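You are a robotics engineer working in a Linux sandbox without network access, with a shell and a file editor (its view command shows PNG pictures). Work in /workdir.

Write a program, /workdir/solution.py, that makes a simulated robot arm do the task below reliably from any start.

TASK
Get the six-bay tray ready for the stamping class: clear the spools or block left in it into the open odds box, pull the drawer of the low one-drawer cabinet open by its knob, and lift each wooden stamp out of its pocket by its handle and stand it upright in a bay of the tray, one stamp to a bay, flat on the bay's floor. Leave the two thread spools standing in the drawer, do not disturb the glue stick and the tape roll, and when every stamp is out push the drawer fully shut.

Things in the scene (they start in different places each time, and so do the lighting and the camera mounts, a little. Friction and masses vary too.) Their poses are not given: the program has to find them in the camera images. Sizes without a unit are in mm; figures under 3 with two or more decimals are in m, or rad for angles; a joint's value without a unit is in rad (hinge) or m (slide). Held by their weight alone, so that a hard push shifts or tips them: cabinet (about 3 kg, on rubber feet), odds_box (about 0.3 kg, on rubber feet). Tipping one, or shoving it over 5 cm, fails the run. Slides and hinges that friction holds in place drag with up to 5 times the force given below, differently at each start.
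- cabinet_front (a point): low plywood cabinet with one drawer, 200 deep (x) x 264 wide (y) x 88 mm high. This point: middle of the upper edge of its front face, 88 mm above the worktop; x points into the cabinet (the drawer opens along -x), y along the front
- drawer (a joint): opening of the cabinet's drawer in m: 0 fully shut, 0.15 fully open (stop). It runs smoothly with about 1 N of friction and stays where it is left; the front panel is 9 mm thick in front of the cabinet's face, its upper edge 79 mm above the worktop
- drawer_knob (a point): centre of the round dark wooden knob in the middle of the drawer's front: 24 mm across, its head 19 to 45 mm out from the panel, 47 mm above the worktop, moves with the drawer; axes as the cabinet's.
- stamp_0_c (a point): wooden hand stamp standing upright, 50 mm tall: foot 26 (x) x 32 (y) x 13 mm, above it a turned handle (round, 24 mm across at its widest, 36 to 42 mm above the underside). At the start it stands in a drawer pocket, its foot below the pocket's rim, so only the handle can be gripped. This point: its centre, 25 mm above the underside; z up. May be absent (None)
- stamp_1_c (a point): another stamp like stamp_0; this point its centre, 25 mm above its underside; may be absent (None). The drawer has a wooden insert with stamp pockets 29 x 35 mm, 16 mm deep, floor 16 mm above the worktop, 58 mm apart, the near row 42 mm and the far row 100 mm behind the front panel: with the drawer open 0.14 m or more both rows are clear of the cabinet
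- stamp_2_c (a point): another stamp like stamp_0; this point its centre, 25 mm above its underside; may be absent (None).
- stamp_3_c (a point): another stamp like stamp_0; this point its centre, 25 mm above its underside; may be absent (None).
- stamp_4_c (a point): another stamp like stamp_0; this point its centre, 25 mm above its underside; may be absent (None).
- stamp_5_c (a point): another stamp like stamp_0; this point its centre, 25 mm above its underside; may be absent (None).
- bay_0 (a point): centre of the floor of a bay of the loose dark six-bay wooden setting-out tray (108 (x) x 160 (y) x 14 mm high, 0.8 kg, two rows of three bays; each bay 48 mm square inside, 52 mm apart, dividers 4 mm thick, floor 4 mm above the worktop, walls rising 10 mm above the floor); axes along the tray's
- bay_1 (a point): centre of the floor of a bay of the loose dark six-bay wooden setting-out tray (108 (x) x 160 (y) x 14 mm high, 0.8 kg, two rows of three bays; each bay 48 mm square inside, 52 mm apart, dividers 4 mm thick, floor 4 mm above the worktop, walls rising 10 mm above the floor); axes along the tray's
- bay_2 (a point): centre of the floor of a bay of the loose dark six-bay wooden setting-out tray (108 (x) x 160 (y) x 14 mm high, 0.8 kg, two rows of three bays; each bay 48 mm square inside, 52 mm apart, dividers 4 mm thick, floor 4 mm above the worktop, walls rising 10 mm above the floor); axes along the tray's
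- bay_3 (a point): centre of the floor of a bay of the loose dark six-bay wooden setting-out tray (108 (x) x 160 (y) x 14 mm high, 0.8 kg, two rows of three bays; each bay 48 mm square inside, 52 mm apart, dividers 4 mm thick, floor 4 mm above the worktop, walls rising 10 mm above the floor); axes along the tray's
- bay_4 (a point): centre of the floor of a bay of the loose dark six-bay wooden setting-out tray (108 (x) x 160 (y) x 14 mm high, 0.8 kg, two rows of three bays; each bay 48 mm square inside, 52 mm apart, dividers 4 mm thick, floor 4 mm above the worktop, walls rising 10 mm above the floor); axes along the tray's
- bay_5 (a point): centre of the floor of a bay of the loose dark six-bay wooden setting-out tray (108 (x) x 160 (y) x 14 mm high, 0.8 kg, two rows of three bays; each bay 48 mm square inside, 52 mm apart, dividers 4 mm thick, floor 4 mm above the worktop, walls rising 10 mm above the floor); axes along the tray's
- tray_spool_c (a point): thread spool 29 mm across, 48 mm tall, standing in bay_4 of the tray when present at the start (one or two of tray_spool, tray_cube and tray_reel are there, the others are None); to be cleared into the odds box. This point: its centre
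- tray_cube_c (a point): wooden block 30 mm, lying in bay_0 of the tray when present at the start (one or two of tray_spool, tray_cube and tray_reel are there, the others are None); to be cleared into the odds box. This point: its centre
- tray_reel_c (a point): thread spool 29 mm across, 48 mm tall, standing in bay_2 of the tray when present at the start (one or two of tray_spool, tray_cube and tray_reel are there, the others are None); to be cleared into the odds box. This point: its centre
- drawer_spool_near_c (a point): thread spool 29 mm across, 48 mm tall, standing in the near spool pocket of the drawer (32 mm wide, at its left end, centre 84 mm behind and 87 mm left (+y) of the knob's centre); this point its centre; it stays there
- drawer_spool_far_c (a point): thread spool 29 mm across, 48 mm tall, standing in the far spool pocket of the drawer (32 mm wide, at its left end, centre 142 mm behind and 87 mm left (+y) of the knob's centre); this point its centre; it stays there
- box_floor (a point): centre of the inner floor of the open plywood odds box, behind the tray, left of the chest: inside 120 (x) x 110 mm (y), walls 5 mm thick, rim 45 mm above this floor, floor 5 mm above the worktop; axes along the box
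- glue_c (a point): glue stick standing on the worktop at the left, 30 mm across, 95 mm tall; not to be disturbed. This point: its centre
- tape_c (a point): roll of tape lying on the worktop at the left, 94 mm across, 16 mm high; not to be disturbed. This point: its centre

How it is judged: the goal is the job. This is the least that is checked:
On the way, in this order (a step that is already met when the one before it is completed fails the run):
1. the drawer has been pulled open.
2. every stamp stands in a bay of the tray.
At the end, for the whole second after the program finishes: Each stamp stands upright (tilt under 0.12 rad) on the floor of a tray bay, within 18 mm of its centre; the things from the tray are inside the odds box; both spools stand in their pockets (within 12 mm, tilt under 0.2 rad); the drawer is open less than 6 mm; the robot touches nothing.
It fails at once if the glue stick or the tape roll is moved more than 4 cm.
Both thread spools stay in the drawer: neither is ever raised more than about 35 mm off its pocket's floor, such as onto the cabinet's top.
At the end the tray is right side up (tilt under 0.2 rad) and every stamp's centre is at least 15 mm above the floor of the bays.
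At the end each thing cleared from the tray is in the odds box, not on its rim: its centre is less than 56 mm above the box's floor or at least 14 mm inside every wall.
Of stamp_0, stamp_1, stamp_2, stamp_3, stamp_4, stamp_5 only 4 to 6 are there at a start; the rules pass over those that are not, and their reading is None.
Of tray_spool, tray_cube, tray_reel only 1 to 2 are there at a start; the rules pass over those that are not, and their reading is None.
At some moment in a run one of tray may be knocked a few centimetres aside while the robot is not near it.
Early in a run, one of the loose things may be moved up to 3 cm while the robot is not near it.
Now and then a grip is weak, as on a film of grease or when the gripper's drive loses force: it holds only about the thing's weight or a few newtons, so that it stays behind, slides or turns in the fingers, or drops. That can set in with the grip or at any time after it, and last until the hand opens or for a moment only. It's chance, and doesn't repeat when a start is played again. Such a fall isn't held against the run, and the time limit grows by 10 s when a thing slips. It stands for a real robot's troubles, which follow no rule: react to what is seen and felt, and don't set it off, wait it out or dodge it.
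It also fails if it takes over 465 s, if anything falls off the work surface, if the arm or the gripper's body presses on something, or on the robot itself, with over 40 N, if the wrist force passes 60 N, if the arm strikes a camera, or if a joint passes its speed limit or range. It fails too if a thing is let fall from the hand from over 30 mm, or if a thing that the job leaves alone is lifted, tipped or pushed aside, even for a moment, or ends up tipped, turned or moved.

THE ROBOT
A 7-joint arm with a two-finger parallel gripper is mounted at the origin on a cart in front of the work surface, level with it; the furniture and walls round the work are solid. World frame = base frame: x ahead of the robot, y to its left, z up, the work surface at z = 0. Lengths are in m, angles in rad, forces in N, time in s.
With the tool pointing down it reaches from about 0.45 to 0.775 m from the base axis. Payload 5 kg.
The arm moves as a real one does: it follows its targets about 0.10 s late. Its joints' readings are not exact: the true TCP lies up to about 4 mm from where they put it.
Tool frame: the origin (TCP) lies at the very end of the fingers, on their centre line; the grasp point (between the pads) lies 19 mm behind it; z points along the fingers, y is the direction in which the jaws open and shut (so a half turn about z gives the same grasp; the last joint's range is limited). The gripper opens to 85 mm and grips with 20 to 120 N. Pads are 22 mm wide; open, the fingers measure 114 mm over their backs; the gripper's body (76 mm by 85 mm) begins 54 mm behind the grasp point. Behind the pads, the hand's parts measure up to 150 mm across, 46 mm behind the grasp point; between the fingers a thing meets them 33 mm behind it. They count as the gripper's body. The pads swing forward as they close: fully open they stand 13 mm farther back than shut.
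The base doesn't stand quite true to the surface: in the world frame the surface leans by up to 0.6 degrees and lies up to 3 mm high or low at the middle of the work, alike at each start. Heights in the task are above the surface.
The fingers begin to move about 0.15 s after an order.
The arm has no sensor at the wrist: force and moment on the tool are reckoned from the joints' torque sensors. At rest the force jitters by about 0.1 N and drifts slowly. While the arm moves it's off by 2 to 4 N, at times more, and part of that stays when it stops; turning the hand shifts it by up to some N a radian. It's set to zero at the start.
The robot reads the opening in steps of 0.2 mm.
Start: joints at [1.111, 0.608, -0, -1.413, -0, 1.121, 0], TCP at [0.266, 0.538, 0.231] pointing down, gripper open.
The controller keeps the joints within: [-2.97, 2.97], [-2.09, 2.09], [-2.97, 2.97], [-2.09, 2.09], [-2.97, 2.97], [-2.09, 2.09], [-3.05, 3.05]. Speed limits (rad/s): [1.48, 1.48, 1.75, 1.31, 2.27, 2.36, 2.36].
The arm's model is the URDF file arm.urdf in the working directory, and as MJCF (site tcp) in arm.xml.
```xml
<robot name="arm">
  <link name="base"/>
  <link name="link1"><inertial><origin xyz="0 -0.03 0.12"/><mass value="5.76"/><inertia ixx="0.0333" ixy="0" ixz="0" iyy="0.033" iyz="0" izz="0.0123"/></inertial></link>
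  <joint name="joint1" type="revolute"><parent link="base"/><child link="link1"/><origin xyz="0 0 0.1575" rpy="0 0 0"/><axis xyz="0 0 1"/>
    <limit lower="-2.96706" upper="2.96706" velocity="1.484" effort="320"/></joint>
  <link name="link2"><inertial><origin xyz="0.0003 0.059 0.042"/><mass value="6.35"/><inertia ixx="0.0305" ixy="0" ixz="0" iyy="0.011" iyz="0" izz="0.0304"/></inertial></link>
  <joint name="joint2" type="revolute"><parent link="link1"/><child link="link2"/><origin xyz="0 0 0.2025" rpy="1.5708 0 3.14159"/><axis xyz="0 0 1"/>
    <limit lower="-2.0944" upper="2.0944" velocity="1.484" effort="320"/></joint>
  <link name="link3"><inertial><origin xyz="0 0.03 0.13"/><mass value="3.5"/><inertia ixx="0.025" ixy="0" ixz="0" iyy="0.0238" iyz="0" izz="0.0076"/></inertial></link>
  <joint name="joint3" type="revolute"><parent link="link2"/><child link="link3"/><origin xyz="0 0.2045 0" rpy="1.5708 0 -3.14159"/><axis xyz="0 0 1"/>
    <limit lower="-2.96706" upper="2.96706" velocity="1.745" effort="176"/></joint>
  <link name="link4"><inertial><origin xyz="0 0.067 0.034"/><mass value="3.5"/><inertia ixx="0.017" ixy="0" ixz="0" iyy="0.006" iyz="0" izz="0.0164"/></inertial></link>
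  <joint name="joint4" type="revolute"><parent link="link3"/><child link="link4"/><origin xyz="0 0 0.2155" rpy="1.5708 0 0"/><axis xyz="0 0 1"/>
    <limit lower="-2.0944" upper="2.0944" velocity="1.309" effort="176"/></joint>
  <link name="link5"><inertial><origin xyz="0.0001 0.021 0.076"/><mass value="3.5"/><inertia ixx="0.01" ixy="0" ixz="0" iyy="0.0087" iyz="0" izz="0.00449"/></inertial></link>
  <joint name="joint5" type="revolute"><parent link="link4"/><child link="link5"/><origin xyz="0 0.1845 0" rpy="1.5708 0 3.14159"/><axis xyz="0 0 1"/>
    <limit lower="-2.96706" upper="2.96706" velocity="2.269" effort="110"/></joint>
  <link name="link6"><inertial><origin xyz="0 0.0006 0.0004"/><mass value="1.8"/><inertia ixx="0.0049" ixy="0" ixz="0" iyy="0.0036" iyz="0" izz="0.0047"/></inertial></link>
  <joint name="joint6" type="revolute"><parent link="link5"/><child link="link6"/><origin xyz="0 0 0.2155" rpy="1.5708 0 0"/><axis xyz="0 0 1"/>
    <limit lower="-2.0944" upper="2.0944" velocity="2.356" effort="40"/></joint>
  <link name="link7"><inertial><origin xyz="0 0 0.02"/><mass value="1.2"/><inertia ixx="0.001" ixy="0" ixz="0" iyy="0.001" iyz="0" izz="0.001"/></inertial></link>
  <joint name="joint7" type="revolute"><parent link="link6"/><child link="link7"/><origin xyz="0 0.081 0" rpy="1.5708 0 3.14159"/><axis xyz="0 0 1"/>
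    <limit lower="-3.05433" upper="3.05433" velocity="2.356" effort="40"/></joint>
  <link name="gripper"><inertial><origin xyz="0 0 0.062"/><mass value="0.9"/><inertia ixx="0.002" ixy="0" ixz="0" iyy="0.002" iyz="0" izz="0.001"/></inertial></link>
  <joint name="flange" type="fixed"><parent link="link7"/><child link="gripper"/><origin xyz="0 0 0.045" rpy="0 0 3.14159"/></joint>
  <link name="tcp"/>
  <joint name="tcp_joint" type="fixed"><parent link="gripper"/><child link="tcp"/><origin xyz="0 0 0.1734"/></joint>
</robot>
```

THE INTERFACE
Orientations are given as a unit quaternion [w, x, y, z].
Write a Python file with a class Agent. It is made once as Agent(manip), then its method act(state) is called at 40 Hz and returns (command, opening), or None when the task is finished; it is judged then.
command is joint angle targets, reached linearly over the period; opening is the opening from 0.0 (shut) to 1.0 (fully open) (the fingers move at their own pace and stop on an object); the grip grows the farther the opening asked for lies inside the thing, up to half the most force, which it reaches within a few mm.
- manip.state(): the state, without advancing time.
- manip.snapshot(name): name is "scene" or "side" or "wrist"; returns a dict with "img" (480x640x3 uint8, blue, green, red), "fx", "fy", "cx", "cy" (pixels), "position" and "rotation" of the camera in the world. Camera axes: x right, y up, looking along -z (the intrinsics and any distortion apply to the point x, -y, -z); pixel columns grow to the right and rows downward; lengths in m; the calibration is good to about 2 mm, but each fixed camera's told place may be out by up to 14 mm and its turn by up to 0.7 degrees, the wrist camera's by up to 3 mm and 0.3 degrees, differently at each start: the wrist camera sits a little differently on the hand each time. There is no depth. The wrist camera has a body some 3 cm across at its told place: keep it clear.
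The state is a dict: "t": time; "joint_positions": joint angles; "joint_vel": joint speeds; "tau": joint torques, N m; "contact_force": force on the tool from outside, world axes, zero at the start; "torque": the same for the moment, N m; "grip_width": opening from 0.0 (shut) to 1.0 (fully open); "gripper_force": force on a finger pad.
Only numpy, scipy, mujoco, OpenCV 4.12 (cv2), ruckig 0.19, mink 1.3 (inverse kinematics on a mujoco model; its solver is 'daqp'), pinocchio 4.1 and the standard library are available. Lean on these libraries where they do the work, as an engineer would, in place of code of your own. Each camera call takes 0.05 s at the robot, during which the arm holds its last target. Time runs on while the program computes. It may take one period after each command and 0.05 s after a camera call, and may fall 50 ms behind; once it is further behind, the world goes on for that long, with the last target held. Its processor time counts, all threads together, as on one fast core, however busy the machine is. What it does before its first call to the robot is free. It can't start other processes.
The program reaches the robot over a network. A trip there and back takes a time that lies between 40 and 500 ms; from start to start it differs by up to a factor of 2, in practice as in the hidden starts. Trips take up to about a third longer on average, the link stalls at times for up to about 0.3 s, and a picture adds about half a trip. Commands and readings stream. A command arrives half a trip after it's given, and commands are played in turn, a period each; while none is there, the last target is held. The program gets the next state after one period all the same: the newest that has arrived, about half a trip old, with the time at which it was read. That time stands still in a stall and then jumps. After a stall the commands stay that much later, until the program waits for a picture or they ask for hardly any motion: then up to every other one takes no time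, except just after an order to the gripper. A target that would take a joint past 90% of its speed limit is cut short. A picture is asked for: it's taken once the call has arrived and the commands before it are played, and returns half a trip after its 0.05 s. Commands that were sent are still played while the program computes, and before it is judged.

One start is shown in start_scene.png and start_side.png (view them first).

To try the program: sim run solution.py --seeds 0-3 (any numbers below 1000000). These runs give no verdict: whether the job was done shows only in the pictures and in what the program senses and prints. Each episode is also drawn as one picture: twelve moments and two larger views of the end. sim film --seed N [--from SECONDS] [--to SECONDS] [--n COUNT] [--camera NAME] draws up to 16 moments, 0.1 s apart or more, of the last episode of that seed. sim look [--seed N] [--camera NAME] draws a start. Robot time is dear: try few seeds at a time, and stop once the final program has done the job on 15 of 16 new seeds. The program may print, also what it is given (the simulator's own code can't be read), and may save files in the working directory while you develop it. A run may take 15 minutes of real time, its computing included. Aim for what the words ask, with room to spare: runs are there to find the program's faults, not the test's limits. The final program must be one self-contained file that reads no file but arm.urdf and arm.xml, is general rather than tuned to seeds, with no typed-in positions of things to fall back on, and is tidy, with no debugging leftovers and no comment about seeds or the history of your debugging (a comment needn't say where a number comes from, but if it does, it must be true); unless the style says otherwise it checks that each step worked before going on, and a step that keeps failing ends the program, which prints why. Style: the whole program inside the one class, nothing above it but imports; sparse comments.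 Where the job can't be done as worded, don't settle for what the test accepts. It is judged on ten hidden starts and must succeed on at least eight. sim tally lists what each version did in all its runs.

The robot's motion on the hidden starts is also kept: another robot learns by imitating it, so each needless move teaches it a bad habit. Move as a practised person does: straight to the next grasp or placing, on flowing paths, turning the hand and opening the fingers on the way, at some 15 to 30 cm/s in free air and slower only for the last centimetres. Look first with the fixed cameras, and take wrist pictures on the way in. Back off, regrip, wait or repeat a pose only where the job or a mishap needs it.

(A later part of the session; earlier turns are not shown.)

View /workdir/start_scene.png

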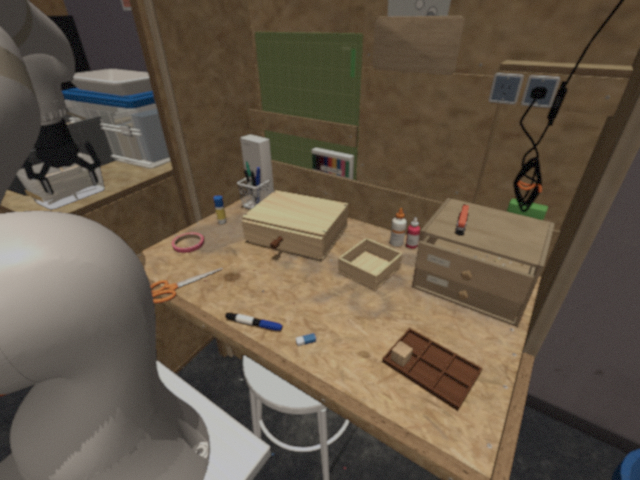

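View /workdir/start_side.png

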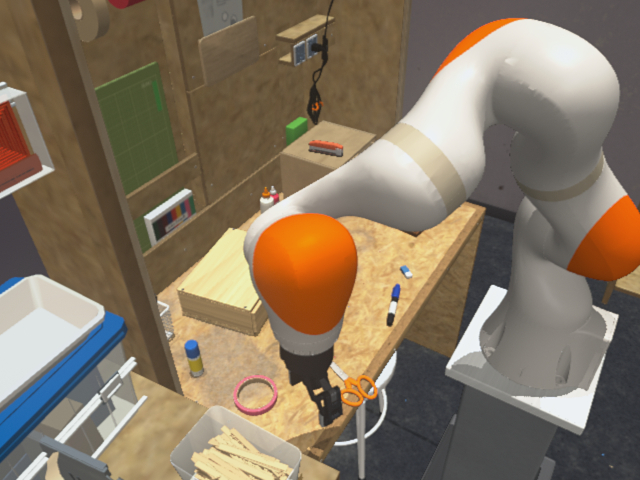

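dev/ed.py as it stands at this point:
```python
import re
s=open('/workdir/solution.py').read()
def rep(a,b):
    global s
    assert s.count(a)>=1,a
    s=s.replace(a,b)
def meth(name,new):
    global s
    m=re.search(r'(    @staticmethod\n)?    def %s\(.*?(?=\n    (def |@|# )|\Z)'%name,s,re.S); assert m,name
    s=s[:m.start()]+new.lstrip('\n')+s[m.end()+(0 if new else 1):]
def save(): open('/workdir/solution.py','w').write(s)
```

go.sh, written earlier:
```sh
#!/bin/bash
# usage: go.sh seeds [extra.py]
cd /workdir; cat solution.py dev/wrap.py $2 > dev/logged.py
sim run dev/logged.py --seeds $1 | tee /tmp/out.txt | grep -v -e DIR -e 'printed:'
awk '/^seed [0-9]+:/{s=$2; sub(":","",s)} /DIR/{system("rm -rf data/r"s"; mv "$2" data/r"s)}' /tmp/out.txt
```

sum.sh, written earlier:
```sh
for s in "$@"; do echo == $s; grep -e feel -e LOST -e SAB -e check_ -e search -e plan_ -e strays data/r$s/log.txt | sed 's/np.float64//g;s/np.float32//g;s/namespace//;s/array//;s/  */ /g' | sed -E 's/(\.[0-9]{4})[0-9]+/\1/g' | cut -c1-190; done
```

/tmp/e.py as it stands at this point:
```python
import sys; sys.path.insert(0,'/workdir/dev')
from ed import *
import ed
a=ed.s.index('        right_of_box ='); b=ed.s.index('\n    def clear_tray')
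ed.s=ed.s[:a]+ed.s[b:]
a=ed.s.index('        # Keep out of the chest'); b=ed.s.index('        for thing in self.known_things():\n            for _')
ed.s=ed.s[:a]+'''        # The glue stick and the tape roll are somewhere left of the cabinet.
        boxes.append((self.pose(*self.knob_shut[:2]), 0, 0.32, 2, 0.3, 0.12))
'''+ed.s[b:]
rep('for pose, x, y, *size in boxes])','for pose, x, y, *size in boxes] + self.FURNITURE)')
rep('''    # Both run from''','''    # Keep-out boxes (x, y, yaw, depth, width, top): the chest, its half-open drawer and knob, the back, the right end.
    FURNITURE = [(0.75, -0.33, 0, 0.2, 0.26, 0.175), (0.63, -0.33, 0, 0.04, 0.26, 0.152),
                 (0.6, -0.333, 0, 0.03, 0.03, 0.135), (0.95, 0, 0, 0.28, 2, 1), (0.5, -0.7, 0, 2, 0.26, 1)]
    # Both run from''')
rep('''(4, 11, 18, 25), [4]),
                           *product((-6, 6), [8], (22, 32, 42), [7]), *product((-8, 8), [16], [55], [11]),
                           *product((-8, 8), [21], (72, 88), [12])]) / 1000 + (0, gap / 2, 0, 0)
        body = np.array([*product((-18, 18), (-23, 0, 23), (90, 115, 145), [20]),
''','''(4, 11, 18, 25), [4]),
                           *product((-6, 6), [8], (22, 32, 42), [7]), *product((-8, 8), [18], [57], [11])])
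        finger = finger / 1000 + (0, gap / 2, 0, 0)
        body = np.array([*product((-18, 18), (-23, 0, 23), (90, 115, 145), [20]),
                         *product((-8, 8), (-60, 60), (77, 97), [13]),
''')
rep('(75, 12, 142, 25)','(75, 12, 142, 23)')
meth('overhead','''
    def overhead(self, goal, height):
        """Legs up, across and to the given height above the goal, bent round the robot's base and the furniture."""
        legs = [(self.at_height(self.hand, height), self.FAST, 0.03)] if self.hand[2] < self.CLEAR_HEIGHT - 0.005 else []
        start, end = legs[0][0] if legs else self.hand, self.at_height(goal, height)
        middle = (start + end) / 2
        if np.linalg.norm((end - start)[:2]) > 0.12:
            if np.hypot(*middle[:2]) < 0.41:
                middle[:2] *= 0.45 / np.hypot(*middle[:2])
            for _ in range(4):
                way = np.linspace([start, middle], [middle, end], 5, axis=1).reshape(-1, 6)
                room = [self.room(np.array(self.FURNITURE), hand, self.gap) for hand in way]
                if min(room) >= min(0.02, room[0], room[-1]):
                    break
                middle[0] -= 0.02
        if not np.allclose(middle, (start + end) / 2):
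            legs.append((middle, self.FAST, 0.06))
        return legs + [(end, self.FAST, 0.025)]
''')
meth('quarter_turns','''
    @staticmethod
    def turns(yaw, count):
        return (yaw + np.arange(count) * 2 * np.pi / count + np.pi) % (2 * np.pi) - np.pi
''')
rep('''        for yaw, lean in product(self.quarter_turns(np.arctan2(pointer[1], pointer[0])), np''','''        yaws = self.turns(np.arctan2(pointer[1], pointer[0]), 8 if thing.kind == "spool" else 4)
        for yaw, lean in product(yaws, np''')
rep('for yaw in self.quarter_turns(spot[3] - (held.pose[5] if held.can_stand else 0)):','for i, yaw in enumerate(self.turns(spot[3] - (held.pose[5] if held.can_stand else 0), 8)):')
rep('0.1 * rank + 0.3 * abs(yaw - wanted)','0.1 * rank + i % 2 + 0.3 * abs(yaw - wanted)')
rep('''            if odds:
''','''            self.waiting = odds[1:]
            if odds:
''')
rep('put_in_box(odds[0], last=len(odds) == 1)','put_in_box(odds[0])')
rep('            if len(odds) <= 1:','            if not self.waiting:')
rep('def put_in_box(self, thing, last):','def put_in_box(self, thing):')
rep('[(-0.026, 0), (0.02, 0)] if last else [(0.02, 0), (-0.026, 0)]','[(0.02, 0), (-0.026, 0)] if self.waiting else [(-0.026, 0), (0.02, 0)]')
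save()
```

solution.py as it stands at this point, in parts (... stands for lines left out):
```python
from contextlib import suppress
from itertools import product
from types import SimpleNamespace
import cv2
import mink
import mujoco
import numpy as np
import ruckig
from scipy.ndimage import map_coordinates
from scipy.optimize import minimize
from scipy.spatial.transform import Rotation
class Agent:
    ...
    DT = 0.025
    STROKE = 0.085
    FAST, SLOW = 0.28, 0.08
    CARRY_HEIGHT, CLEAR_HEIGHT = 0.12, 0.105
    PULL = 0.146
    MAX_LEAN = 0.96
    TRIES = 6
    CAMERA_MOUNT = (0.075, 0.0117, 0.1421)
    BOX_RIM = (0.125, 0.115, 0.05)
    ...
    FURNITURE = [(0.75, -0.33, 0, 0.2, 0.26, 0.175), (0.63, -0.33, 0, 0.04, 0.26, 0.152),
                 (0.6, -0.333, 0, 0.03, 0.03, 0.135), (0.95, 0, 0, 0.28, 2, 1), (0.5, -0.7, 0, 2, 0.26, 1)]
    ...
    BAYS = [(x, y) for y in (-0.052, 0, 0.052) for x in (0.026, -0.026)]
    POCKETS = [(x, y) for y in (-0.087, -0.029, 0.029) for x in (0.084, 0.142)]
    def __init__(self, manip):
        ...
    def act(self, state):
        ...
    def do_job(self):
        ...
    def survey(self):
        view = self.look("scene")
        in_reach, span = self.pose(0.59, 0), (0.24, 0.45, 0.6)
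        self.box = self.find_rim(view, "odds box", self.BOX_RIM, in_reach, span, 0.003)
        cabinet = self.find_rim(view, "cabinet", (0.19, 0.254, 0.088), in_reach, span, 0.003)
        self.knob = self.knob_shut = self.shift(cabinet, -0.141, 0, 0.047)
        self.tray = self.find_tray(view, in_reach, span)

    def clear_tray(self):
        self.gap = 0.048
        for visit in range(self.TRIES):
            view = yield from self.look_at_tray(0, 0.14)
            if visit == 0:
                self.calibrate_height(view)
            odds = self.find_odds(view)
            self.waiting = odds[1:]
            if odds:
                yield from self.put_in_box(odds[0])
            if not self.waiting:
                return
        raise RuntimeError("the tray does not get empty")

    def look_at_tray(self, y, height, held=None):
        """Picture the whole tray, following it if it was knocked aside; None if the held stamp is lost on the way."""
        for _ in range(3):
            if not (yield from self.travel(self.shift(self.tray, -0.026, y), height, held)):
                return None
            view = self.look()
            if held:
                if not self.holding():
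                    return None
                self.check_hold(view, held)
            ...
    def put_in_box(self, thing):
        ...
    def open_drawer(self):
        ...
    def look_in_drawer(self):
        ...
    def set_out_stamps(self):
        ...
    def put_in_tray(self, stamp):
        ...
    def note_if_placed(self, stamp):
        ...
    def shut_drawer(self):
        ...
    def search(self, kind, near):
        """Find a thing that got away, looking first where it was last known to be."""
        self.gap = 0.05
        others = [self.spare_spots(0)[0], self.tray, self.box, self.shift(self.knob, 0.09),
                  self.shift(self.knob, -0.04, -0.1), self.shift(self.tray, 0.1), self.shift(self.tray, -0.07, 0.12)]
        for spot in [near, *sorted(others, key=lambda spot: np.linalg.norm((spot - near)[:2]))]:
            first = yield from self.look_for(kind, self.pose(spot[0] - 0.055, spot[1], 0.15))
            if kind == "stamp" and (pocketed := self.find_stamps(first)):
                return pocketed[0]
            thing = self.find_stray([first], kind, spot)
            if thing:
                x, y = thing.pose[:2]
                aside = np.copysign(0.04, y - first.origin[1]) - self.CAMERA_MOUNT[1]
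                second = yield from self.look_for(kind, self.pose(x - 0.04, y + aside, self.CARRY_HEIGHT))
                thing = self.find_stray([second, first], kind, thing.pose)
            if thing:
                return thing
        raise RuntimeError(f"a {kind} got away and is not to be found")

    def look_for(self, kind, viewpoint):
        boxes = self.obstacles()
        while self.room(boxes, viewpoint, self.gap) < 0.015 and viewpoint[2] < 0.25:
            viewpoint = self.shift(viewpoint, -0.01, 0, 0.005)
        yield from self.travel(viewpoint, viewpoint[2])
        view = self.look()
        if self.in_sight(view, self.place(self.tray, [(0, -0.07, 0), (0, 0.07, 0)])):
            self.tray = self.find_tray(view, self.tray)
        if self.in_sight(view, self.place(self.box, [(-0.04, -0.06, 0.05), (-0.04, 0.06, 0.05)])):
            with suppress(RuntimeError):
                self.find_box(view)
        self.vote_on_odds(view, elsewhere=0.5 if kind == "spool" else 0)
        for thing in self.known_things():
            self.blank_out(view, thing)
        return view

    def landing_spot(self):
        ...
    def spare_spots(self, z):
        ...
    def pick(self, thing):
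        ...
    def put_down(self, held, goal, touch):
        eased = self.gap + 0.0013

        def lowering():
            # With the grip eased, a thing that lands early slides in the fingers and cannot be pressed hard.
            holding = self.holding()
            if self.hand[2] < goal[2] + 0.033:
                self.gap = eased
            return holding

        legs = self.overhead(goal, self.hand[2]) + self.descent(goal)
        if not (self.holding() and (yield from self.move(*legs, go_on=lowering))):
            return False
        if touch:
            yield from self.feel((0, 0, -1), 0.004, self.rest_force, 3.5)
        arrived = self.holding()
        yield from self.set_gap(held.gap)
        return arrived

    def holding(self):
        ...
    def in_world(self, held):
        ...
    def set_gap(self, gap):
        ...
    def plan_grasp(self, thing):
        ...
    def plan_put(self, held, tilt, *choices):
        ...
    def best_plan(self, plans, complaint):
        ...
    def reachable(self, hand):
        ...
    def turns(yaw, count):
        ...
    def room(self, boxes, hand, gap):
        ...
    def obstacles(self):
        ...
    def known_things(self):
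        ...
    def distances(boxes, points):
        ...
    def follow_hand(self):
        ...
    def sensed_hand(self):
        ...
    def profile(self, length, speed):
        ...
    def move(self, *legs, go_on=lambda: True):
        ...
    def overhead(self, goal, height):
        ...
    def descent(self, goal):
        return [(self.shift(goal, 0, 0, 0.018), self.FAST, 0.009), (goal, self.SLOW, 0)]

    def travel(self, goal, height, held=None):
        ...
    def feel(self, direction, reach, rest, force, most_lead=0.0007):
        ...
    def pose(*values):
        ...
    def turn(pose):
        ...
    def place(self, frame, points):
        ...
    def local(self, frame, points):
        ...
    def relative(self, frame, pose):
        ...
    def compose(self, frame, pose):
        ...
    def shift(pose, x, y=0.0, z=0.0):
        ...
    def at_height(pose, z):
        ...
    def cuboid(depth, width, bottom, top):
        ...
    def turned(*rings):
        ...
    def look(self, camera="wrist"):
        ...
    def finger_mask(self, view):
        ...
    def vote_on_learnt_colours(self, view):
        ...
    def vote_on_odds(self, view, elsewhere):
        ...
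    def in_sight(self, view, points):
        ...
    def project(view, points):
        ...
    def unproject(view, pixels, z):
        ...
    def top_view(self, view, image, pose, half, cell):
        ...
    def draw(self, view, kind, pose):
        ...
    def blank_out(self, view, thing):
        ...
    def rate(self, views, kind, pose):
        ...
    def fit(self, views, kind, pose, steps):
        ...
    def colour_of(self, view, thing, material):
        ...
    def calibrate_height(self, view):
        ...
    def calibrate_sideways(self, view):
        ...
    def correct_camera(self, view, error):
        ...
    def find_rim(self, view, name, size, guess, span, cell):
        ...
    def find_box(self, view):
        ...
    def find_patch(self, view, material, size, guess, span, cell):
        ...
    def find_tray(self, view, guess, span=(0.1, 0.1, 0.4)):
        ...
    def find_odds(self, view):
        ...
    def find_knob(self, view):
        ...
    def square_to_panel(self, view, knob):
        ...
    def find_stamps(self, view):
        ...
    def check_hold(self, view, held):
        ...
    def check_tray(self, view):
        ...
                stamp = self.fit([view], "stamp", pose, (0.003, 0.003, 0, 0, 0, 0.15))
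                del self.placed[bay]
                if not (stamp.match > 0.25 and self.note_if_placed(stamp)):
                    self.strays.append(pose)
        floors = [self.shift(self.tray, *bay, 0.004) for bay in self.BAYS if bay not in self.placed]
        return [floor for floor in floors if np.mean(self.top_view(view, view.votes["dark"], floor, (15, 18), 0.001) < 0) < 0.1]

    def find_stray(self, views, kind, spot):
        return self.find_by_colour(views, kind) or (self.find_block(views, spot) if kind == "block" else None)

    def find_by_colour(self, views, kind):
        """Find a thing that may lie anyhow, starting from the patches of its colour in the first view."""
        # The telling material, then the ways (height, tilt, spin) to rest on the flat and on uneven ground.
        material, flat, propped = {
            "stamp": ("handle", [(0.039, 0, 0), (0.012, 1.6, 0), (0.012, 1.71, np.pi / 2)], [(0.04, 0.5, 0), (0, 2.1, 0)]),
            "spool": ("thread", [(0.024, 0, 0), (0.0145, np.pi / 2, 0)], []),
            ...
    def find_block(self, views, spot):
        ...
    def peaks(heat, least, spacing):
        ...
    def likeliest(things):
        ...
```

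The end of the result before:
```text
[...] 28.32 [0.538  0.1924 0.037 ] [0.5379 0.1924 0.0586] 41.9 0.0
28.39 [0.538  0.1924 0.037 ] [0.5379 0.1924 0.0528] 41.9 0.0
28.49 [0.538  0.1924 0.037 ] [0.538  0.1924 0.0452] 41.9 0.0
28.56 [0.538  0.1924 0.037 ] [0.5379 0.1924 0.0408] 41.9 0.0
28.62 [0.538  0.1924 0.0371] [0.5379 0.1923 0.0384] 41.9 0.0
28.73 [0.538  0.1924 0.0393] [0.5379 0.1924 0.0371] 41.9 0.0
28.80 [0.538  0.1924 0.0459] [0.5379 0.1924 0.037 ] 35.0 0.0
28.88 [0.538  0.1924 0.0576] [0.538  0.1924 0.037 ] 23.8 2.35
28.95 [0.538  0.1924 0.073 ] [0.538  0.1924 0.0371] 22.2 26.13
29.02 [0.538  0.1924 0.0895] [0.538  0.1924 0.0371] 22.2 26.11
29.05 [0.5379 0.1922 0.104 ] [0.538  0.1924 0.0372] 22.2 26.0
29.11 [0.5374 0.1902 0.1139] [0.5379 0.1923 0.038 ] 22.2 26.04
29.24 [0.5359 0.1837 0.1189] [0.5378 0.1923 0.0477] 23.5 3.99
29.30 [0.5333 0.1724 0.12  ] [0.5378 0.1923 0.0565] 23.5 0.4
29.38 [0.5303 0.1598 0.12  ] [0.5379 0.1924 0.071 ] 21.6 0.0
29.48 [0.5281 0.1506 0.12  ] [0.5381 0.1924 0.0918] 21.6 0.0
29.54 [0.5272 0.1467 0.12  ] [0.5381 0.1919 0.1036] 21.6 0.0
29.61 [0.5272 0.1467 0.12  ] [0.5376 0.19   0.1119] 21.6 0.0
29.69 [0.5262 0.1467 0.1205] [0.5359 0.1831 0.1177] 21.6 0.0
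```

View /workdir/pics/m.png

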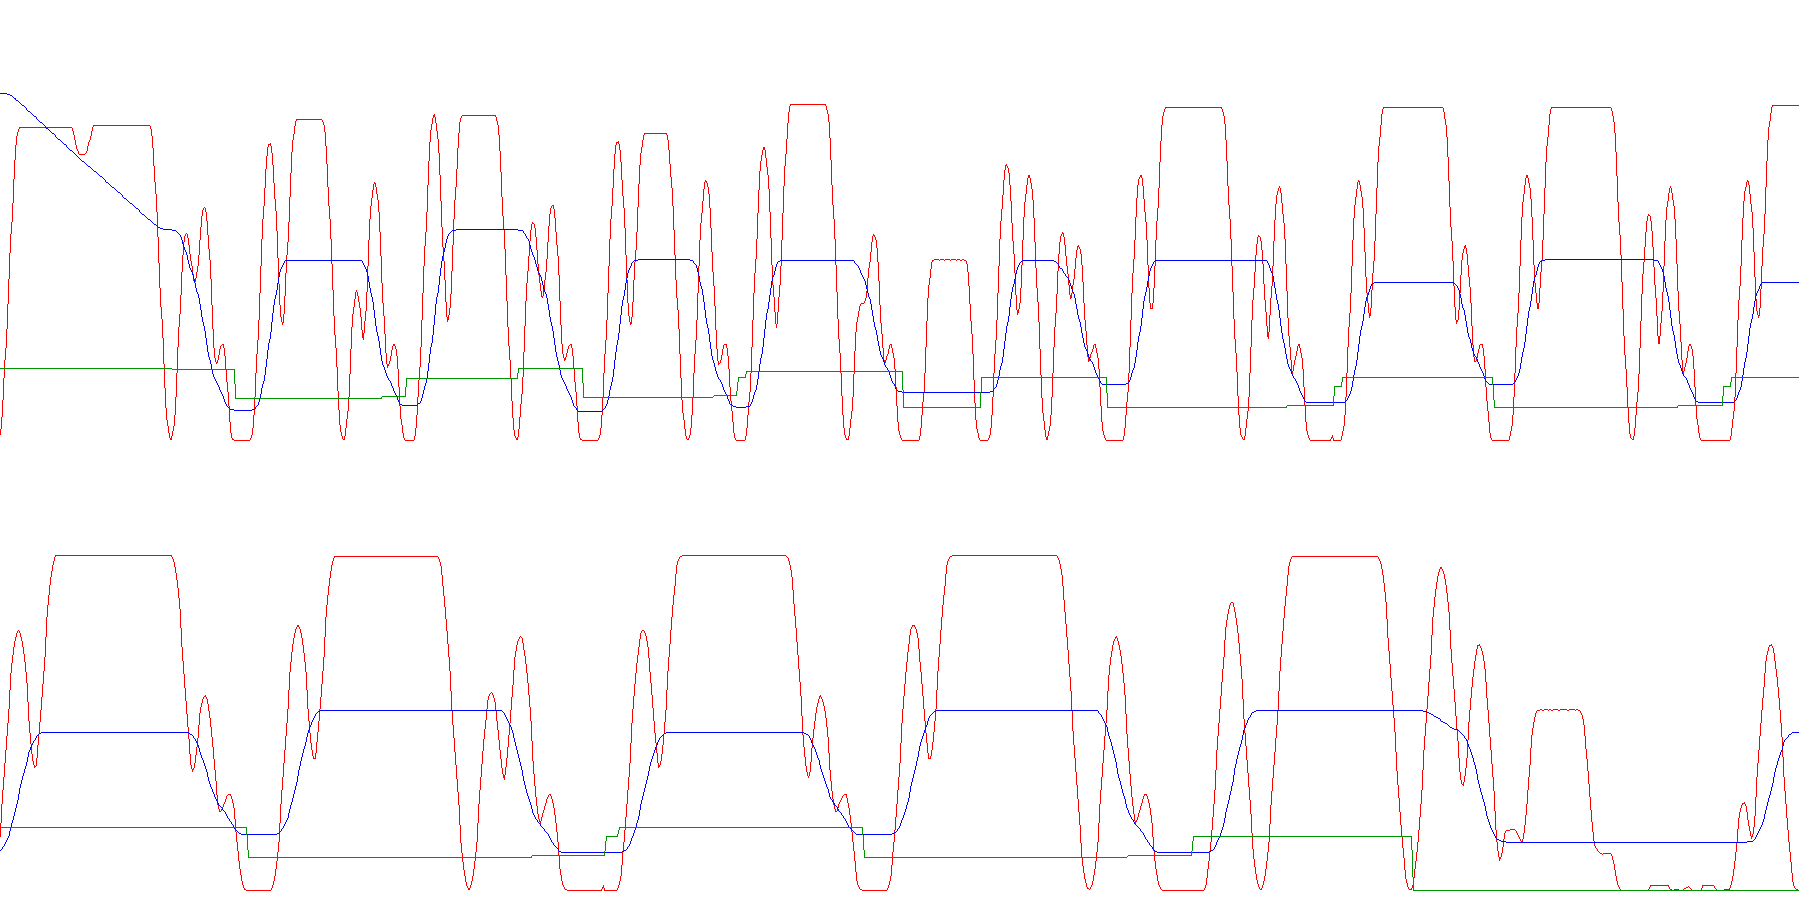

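```bash
cd /workdir; cat > /tmp/e.py <<'E'
import sys; sys.path.insert(0,'/workdir/dev')
from ed import *
rep('self.FAST, 0.03)] if','self.FAST, 0.045)] if')
rep('(end, self.FAST, 0.025)','(end, self.FAST, 0.036)')
rep('(middle, self.FAST, 0.06)','(middle, self.FAST, 0.068)')
rep('self.FAST, 0.009)','self.FAST, 0.012)')
meth('clear_tray','''
    def clear_tray(self):
        self.gap = 0.048
        for visit in range(self.TRIES):
            view = yield from self.look_at_tray(0, 0.14)
            if visit == 0:
                self.calibrate_height(view)
            odds = self.find_odds(view)
            standing = [odd for odd in odds if odd.match > 0.3]
            self.waiting = standing[1:]
            if standing:
                yield from self.put_in_box(standing[0])
            elif odds or visit == 0:
                # A knock to the tray can topple a spool.
                yield from self.put_in_box((yield from self.search("spool", self.tray)))
            if len(odds) <= 1:
                return
        raise RuntimeError("the tray does not get empty")
''')
rep('''            if kind == "stamp" and (pocketed := self.find_stamps(first)):
                return pocketed[0]
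''','''            for thing in self.find_stamps(first) if kind == "stamp" else self.find_odds(first):
                if thing.kind == kind and thing.match > 0.4:
                    return thing
''')
rep('''        self.vote_on_odds(view, elsewhere=0.5 if kind == "spool" else 0)
''','')
rep('def look_for(self, kind, viewpoint)','def look_for_stray(self, viewpoint)')
rep('self.look_for(kind, ','self.look_for_stray(')
rep('''    def find_stray(self, views, kind, spot):
''','''    def find_stray(self, views, kind, spot):
        for view in views:
            self.vote_on_odds(view, elsewhere=0.5 if kind == "spool" else 0)
''')
rep('''        legs = self.overhead(goal, self.hand[2]) + self.descent(goal)
        if not (self.holding() and (yield from self.move(*legs, go_on=lowering))):
            return False
''','''        while self.holding():
            if (yield from self.move(*self.overhead(goal, self.hand[2]), *self.descent(goal), go_on=lowering)):
                break
        else:
            return False
''')
save()
E
python /tmp/e.py
(cat dev/sab.py; cat <<'E'
KINDS=('spool','block'); NMAX=2; WHEN=[(0,.1),(0,0)]
_sg=Agent.set_gap
def _sg2(s,g):
    yield from _sg(s,g)
    if g==.022 and getattr(s,'_k',0)<2:
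        s._k=getattr(s,'_k',0)+1; s._cd=int(_rng.uniform(0,.7)*40); s._p('SABOTAGE knob',s._cd/40)
Agent.set_gap=_sg2
_wrap('find_knob',lambda s,a,r:('check_',s.knob[:2],r[:2]))
E
) > /tmp/sab2.py
time dev/go.sh 1,2 /tmp/sab2.py; bash dev/sum.sh 1 2 | grep -v -e 'hold \[ *-\?0\. ' -e ' 0.037 ,' | cut -c1-150; grep 'look_in_drawer (' data/r[12]/log.txt
```

```text
seed 1: ran (94.64 s, 7.31 s of it while the program computed)
  peaks (forces smoothed over 0.04 s; joint_speed as a share of its limit): {'wrist_N': 19.34, 'joint_speed': 0.61}
    Giving up: a stamp got away and is not to be found
seed 2: ran (125.52 s, 8.29 s of it while the program computed)
  peaks (forces smoothed over 0.04 s; joint_speed as a share of its limit): {'wrist_N': 12.24, 'joint_speed': 0.55}
    Done: 2 in the odds box, 5 stamps in the tray, drawer shut.
seed 1 drawn, picture: /workdir/pics/film_51_1.png
seed 2 drawn, picture: /workdir/pics/film_51_2.png
2 run
== 1
4.98 plan_grasp (hand=([ 0.4043, -0.3616, 0.02 , -0.0922, 0. , 0. ]), width=(0.0289), gap=(0.047), grip=0.0275, can_stand=False, cost=(1.1403), room=(
6.73 SABOTAGE in 0.075
8.03 travel ('LOST', 0.0, 27.4)
9.05 pic 2 wrist look_for_stray
9.70 search (kind='spool', pose=([ 0.4045, -0.3627, 0.028 , -0.0896, 0. , 0. ]), votes=(2920.5086), area=np.int64(3101), match=(0.9782))
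9.70 plan_grasp (hand=([ 0.4045, -0.3627, 0.02 , -0.0896, 0. , 0. ]), width=(0.0289), gap=(0.0469), grip=0.0275, can_stand=False, cost=(1.1534), room=
14.15 plan_put [ 0.67 -0.111 0.023 0. 0. 0. ]
18.54 plan_grasp (hand=([ 0.4164, -0.2527, 0.019 , -0.0931, 0. , 0. ]), width=(0.0300), gap=(0.048), grip=0.0285, can_stand=False, cost=(1.4605), room
20.10 SABOTAGE in 0.05
21.43 travel ('LOST', 0.0, 28.5)
22.37 pic 5 wrist look_for_stray
23.07 search (kind='block', pose=([ 0.4159, -0.2516, 0.019 , -0.1012, 0. , 0. ]), votes=(3043.5288), area=np.int64(3519), match=(0.8648))
23.07 plan_grasp (hand=([ 0.4159, -0.2516, 0.019 , -0.1012, 0. , 0. ]), width=(0.0300), gap=(0.048), grip=0.0285, can_stand=False, cost=(1.4751), room
27.16 plan_put [ 0.6255 -0.111 0.022 0. 0. 0. ]
31.02 find_knob ('check_', ([0.5894, 0.2142]), array([0.5916, 0.2172]))
32.63 SABOTAGE knob 0.625
37.30 find_knob ('check_', ([0.5099, 0.203 ]), array([0.5097, 0.2023]))
38.64 SABOTAGE knob 0.675
46.79 check_tray (6, 0, [])
46.79 plan_put [ 0.4317 -0.4029 0.025 -0.0921 0. 0. ]
48.52 feel (True, ([ 0.4317, -0.4029, 0.025 ]), array([0.036 , 1.5263, 9.1752]), 12.0)
56.34 check_tray (5, 1, [])
56.34 plan_put [ 0.3811 -0.3983 0.025 -0.088 0. 0. ]
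57.92 feel (True, ([ 0.3811, -0.3983, 0.025 ]), array([-0.2362, 0.7377, 8.1564]), 12.0)
59.12 pic 13 wrist look_for_stray
60.78 pic 14 wrist look_for_stray
62.82 pic 15 wrist look_for_stray
64.65 pic 16 wrist look_for_stray
66.74 pic 17 wrist look_for_stray
68.57 pic 18 wrist look_for_stray
71.21 pic 19 wrist look_for_stray
73.57 pic 20 wrist look_for_stray
76.47 pic 21 wrist look_for_stray
79.28 pic 22 wrist look_for_stray
82.51 pic 23 wrist look_for_stray
84.78 pic 24 wrist look_for_stray
87.65 pic 25 wrist look_for_stray
89.77 pic 26 wrist look_for_stray
91.72 pic 27 wrist look_for_stray
== 2
4.58 plan_grasp (hand=([ 0.4027, -0.321 , 0.02 , -0.376 , 0. , 0. ]), width=(0.0289), gap=(0.047), grip=0.0275, can_stand=False, cost=(1.1456), room=(
6.33 SABOTAGE in 0.025
7.47 travel ('LOST', 0.0, 27.4)
8.36 pic 2 wrist look_for_stray
8.82 search (kind='spool', pose=([ 0.4031, -0.3242, 0.028 , -0.3774, 0. , 0. ]), votes=(2927.8289), area=np.int64(3104), match=(0.9808))
8.82 plan_grasp (hand=([ 0.4031, -0.3242, 0.02 , -0.3774, 0. , 0. ]), width=(0.0290), gap=(0.047), grip=0.0275, can_stand=False, cost=(1.1966), room=(
13.24 plan_put [ 0.6601 -0.087 0.023 -0.12 0. 0. ]
17.32 plan_grasp (hand=([ 0.4754, -0.2893, 0.02 , -0.3762, 0. , 0. ]), width=(0.0289), gap=(0.047), grip=0.0275, can_stand=False, cost=(1.1401), room=
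18.93 SABOTAGE in 0.025
20.17 travel ('LOST', 0.0, 27.4)
21.04 pic 5 wrist look_for_stray
21.62 search (kind='spool', pose=([ 0.4739, -0.2924, 0.028 , -0.3765, 0. , 0. ]), votes=(2960.2017), area=np.int64(3115), match=(0.9751))
21.62 plan_grasp (hand=([ 0.4739, -0.2924, 0.02 , -0.3765, 0. , 0. ]), width=(0.0289), gap=(0.047), grip=0.0275, can_stand=False, cost=(1.1964), room=
25.76 plan_put [ 0.6159 -0.0817 0.023 -0.12 0. 0. ]
29.43 find_knob ('check_', ([0.5589, 0.1994]), array([0.5719, 0.1883]))
31.02 SABOTAGE knob 0.525
35.34 find_knob ('check_', ([0.502 , 0.1915]), array([0.5013, 0.1907]))
36.73 SABOTAGE knob 0.225
40.57 find_knob ('check_', ([0.476 , 0.1927]), array([0.4749, 0.1919]))
49.16 check_tray (6, 0, [])
49.16 plan_put [ 0.4596 -0.34 0.025 -0.3744 0. 0. ]
50.91 feel (True, ([ 0.4596, -0.34 , 0.025 ]), array([-0.8647, 0.249 , 6.5746]), 11.8)
58.89 check_tray (5, 1, [])
58.89 plan_put [ 0.4456 -0.3439 0.025 -0.387 0. 0. ]
60.33 feel (True, ([ 0.4456, -0.3439, 0.025 ]), array([0.5682, 0.0427, 8.3617]), 11.9)
61.81 pic 16 wrist look_for_stray
63.35 pic 17 wrist look_for_stray
65.24 pic 18 wrist look_for_stray
66.98 pic 19 wrist look_for_stray
68.99 pic 20 wrist look_for_stray
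70.59 pic 21 wrist look_for_stray
71.03 search (kind='stamp', pose=([ 0.4872, -0.3585, 0.0443, 6.1109, 0.0031, -0.1952]), votes=(3645.2302), area=np.int64(6791), match=(0.4630))
78.15 check_tray (4, 0, [[-0.2, -0.9], [-7.8, 0.3]])
78.15 plan_put [ 0.5124 -0.3151 0.025 -0.3863 0. 0. ]
79.90 feel (True, ([ 0.5124, -0.3151, 0.0249]), array([-0.0847, -0.6129, 6.3705]), 11.8)
84.73 travel ('LOST', 0.0, 21.6)
85.44 pic 23 wrist look_for_stray
85.99 search (kind='stamp', pose=([ 0.5113, 0.2204, 0.055 , -0.046 , 0. , 0. ]), votes=(2373.2631), area=np.int64(3252), match=(0.8405))
90.78 check_tray (3, 1, [[-0.3, -1.0], [-8.0, 0.2]])
90.78 plan_put [ 0.4643 -0.2956 0.025 -0.384 0. 0. ]
92.23 feel (True, ([ 0.4643, -0.2956, 0.0249]), array([-0.2866, 0.3387, 4.5481]), 11.8)
93.77 pic 25 wrist look_for_stray
95.23 pic 26 wrist look_for_stray
97.22 pic 27 wrist look_for_stray
98.68 pic 28 wrist look_for_stray
100.53 pic 29 wrist look_for_stray
102.03 pic 30 wrist look_for_stray
104.36 pic 31 wrist look_for_stray
106.38 pic 32 wrist look_for_stray
106.91 search (kind='stamp', pose=([ 0.512 , -0.3153, 0.0454, 2.343 , -0.0074, 0.417 ]), votes=(3229.1356), area=np.int64(7267), match=(0.6222))
113.78 check_tray (2, 0, [[0.5, -1.1], [-7.5, 0.0], [-1.3, -0.9], [-0.2, -1.3]])
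113.78 plan_put [ 0.483 -0.247 0.025 -0.386 0. 0. ]
115.33 feel (True, ([ 0.483 , -0.247 , 0.0248]), array([-0.2393, -1.025 , 6.9178]), 11.8)
116.88 check_tray (1, 0, [[0.3, -1.2], [-7.5, -0.0], [-1.5, -1.0], [-0.2, -1.3], [-2.5, -0.0]])
122.70 feel (True, ([0.5475, 0.1894, 0.032 ]), array([-9.5673, 5.0068, 2.9122]), 4.0)
124.05 find_knob ('check_', ([0.5719, 0.1883]), array([0.5721, 0.1888]))
data/r1/log.txt:35.94 look_in_drawer (array([-0.083, -0.   ,  0.   ]), 2)
data/r1/log.txt:41.63 look_in_drawer (array([-0.145, -0.   ,  0.   ]), 4)
data/r2/log.txt:34.23 look_in_drawer (array([-0.07,  0.  ,  0.  ]), 2)
data/r2/log.txt:39.45 look_in_drawer (array([-0.096,  0.   ,  0.   ]), 2)
data/r2/log.txt:44.53 look_in_drawer (array([-0.145,  0.   ,  0.   ]), 5)
data/r2/log.txt:119.49 look_in_drawer (array([-0.145,  0.   ,  0.   ]), 0)

real	5m53.120s
user	0m0.095s
sys	0m0.022s
```

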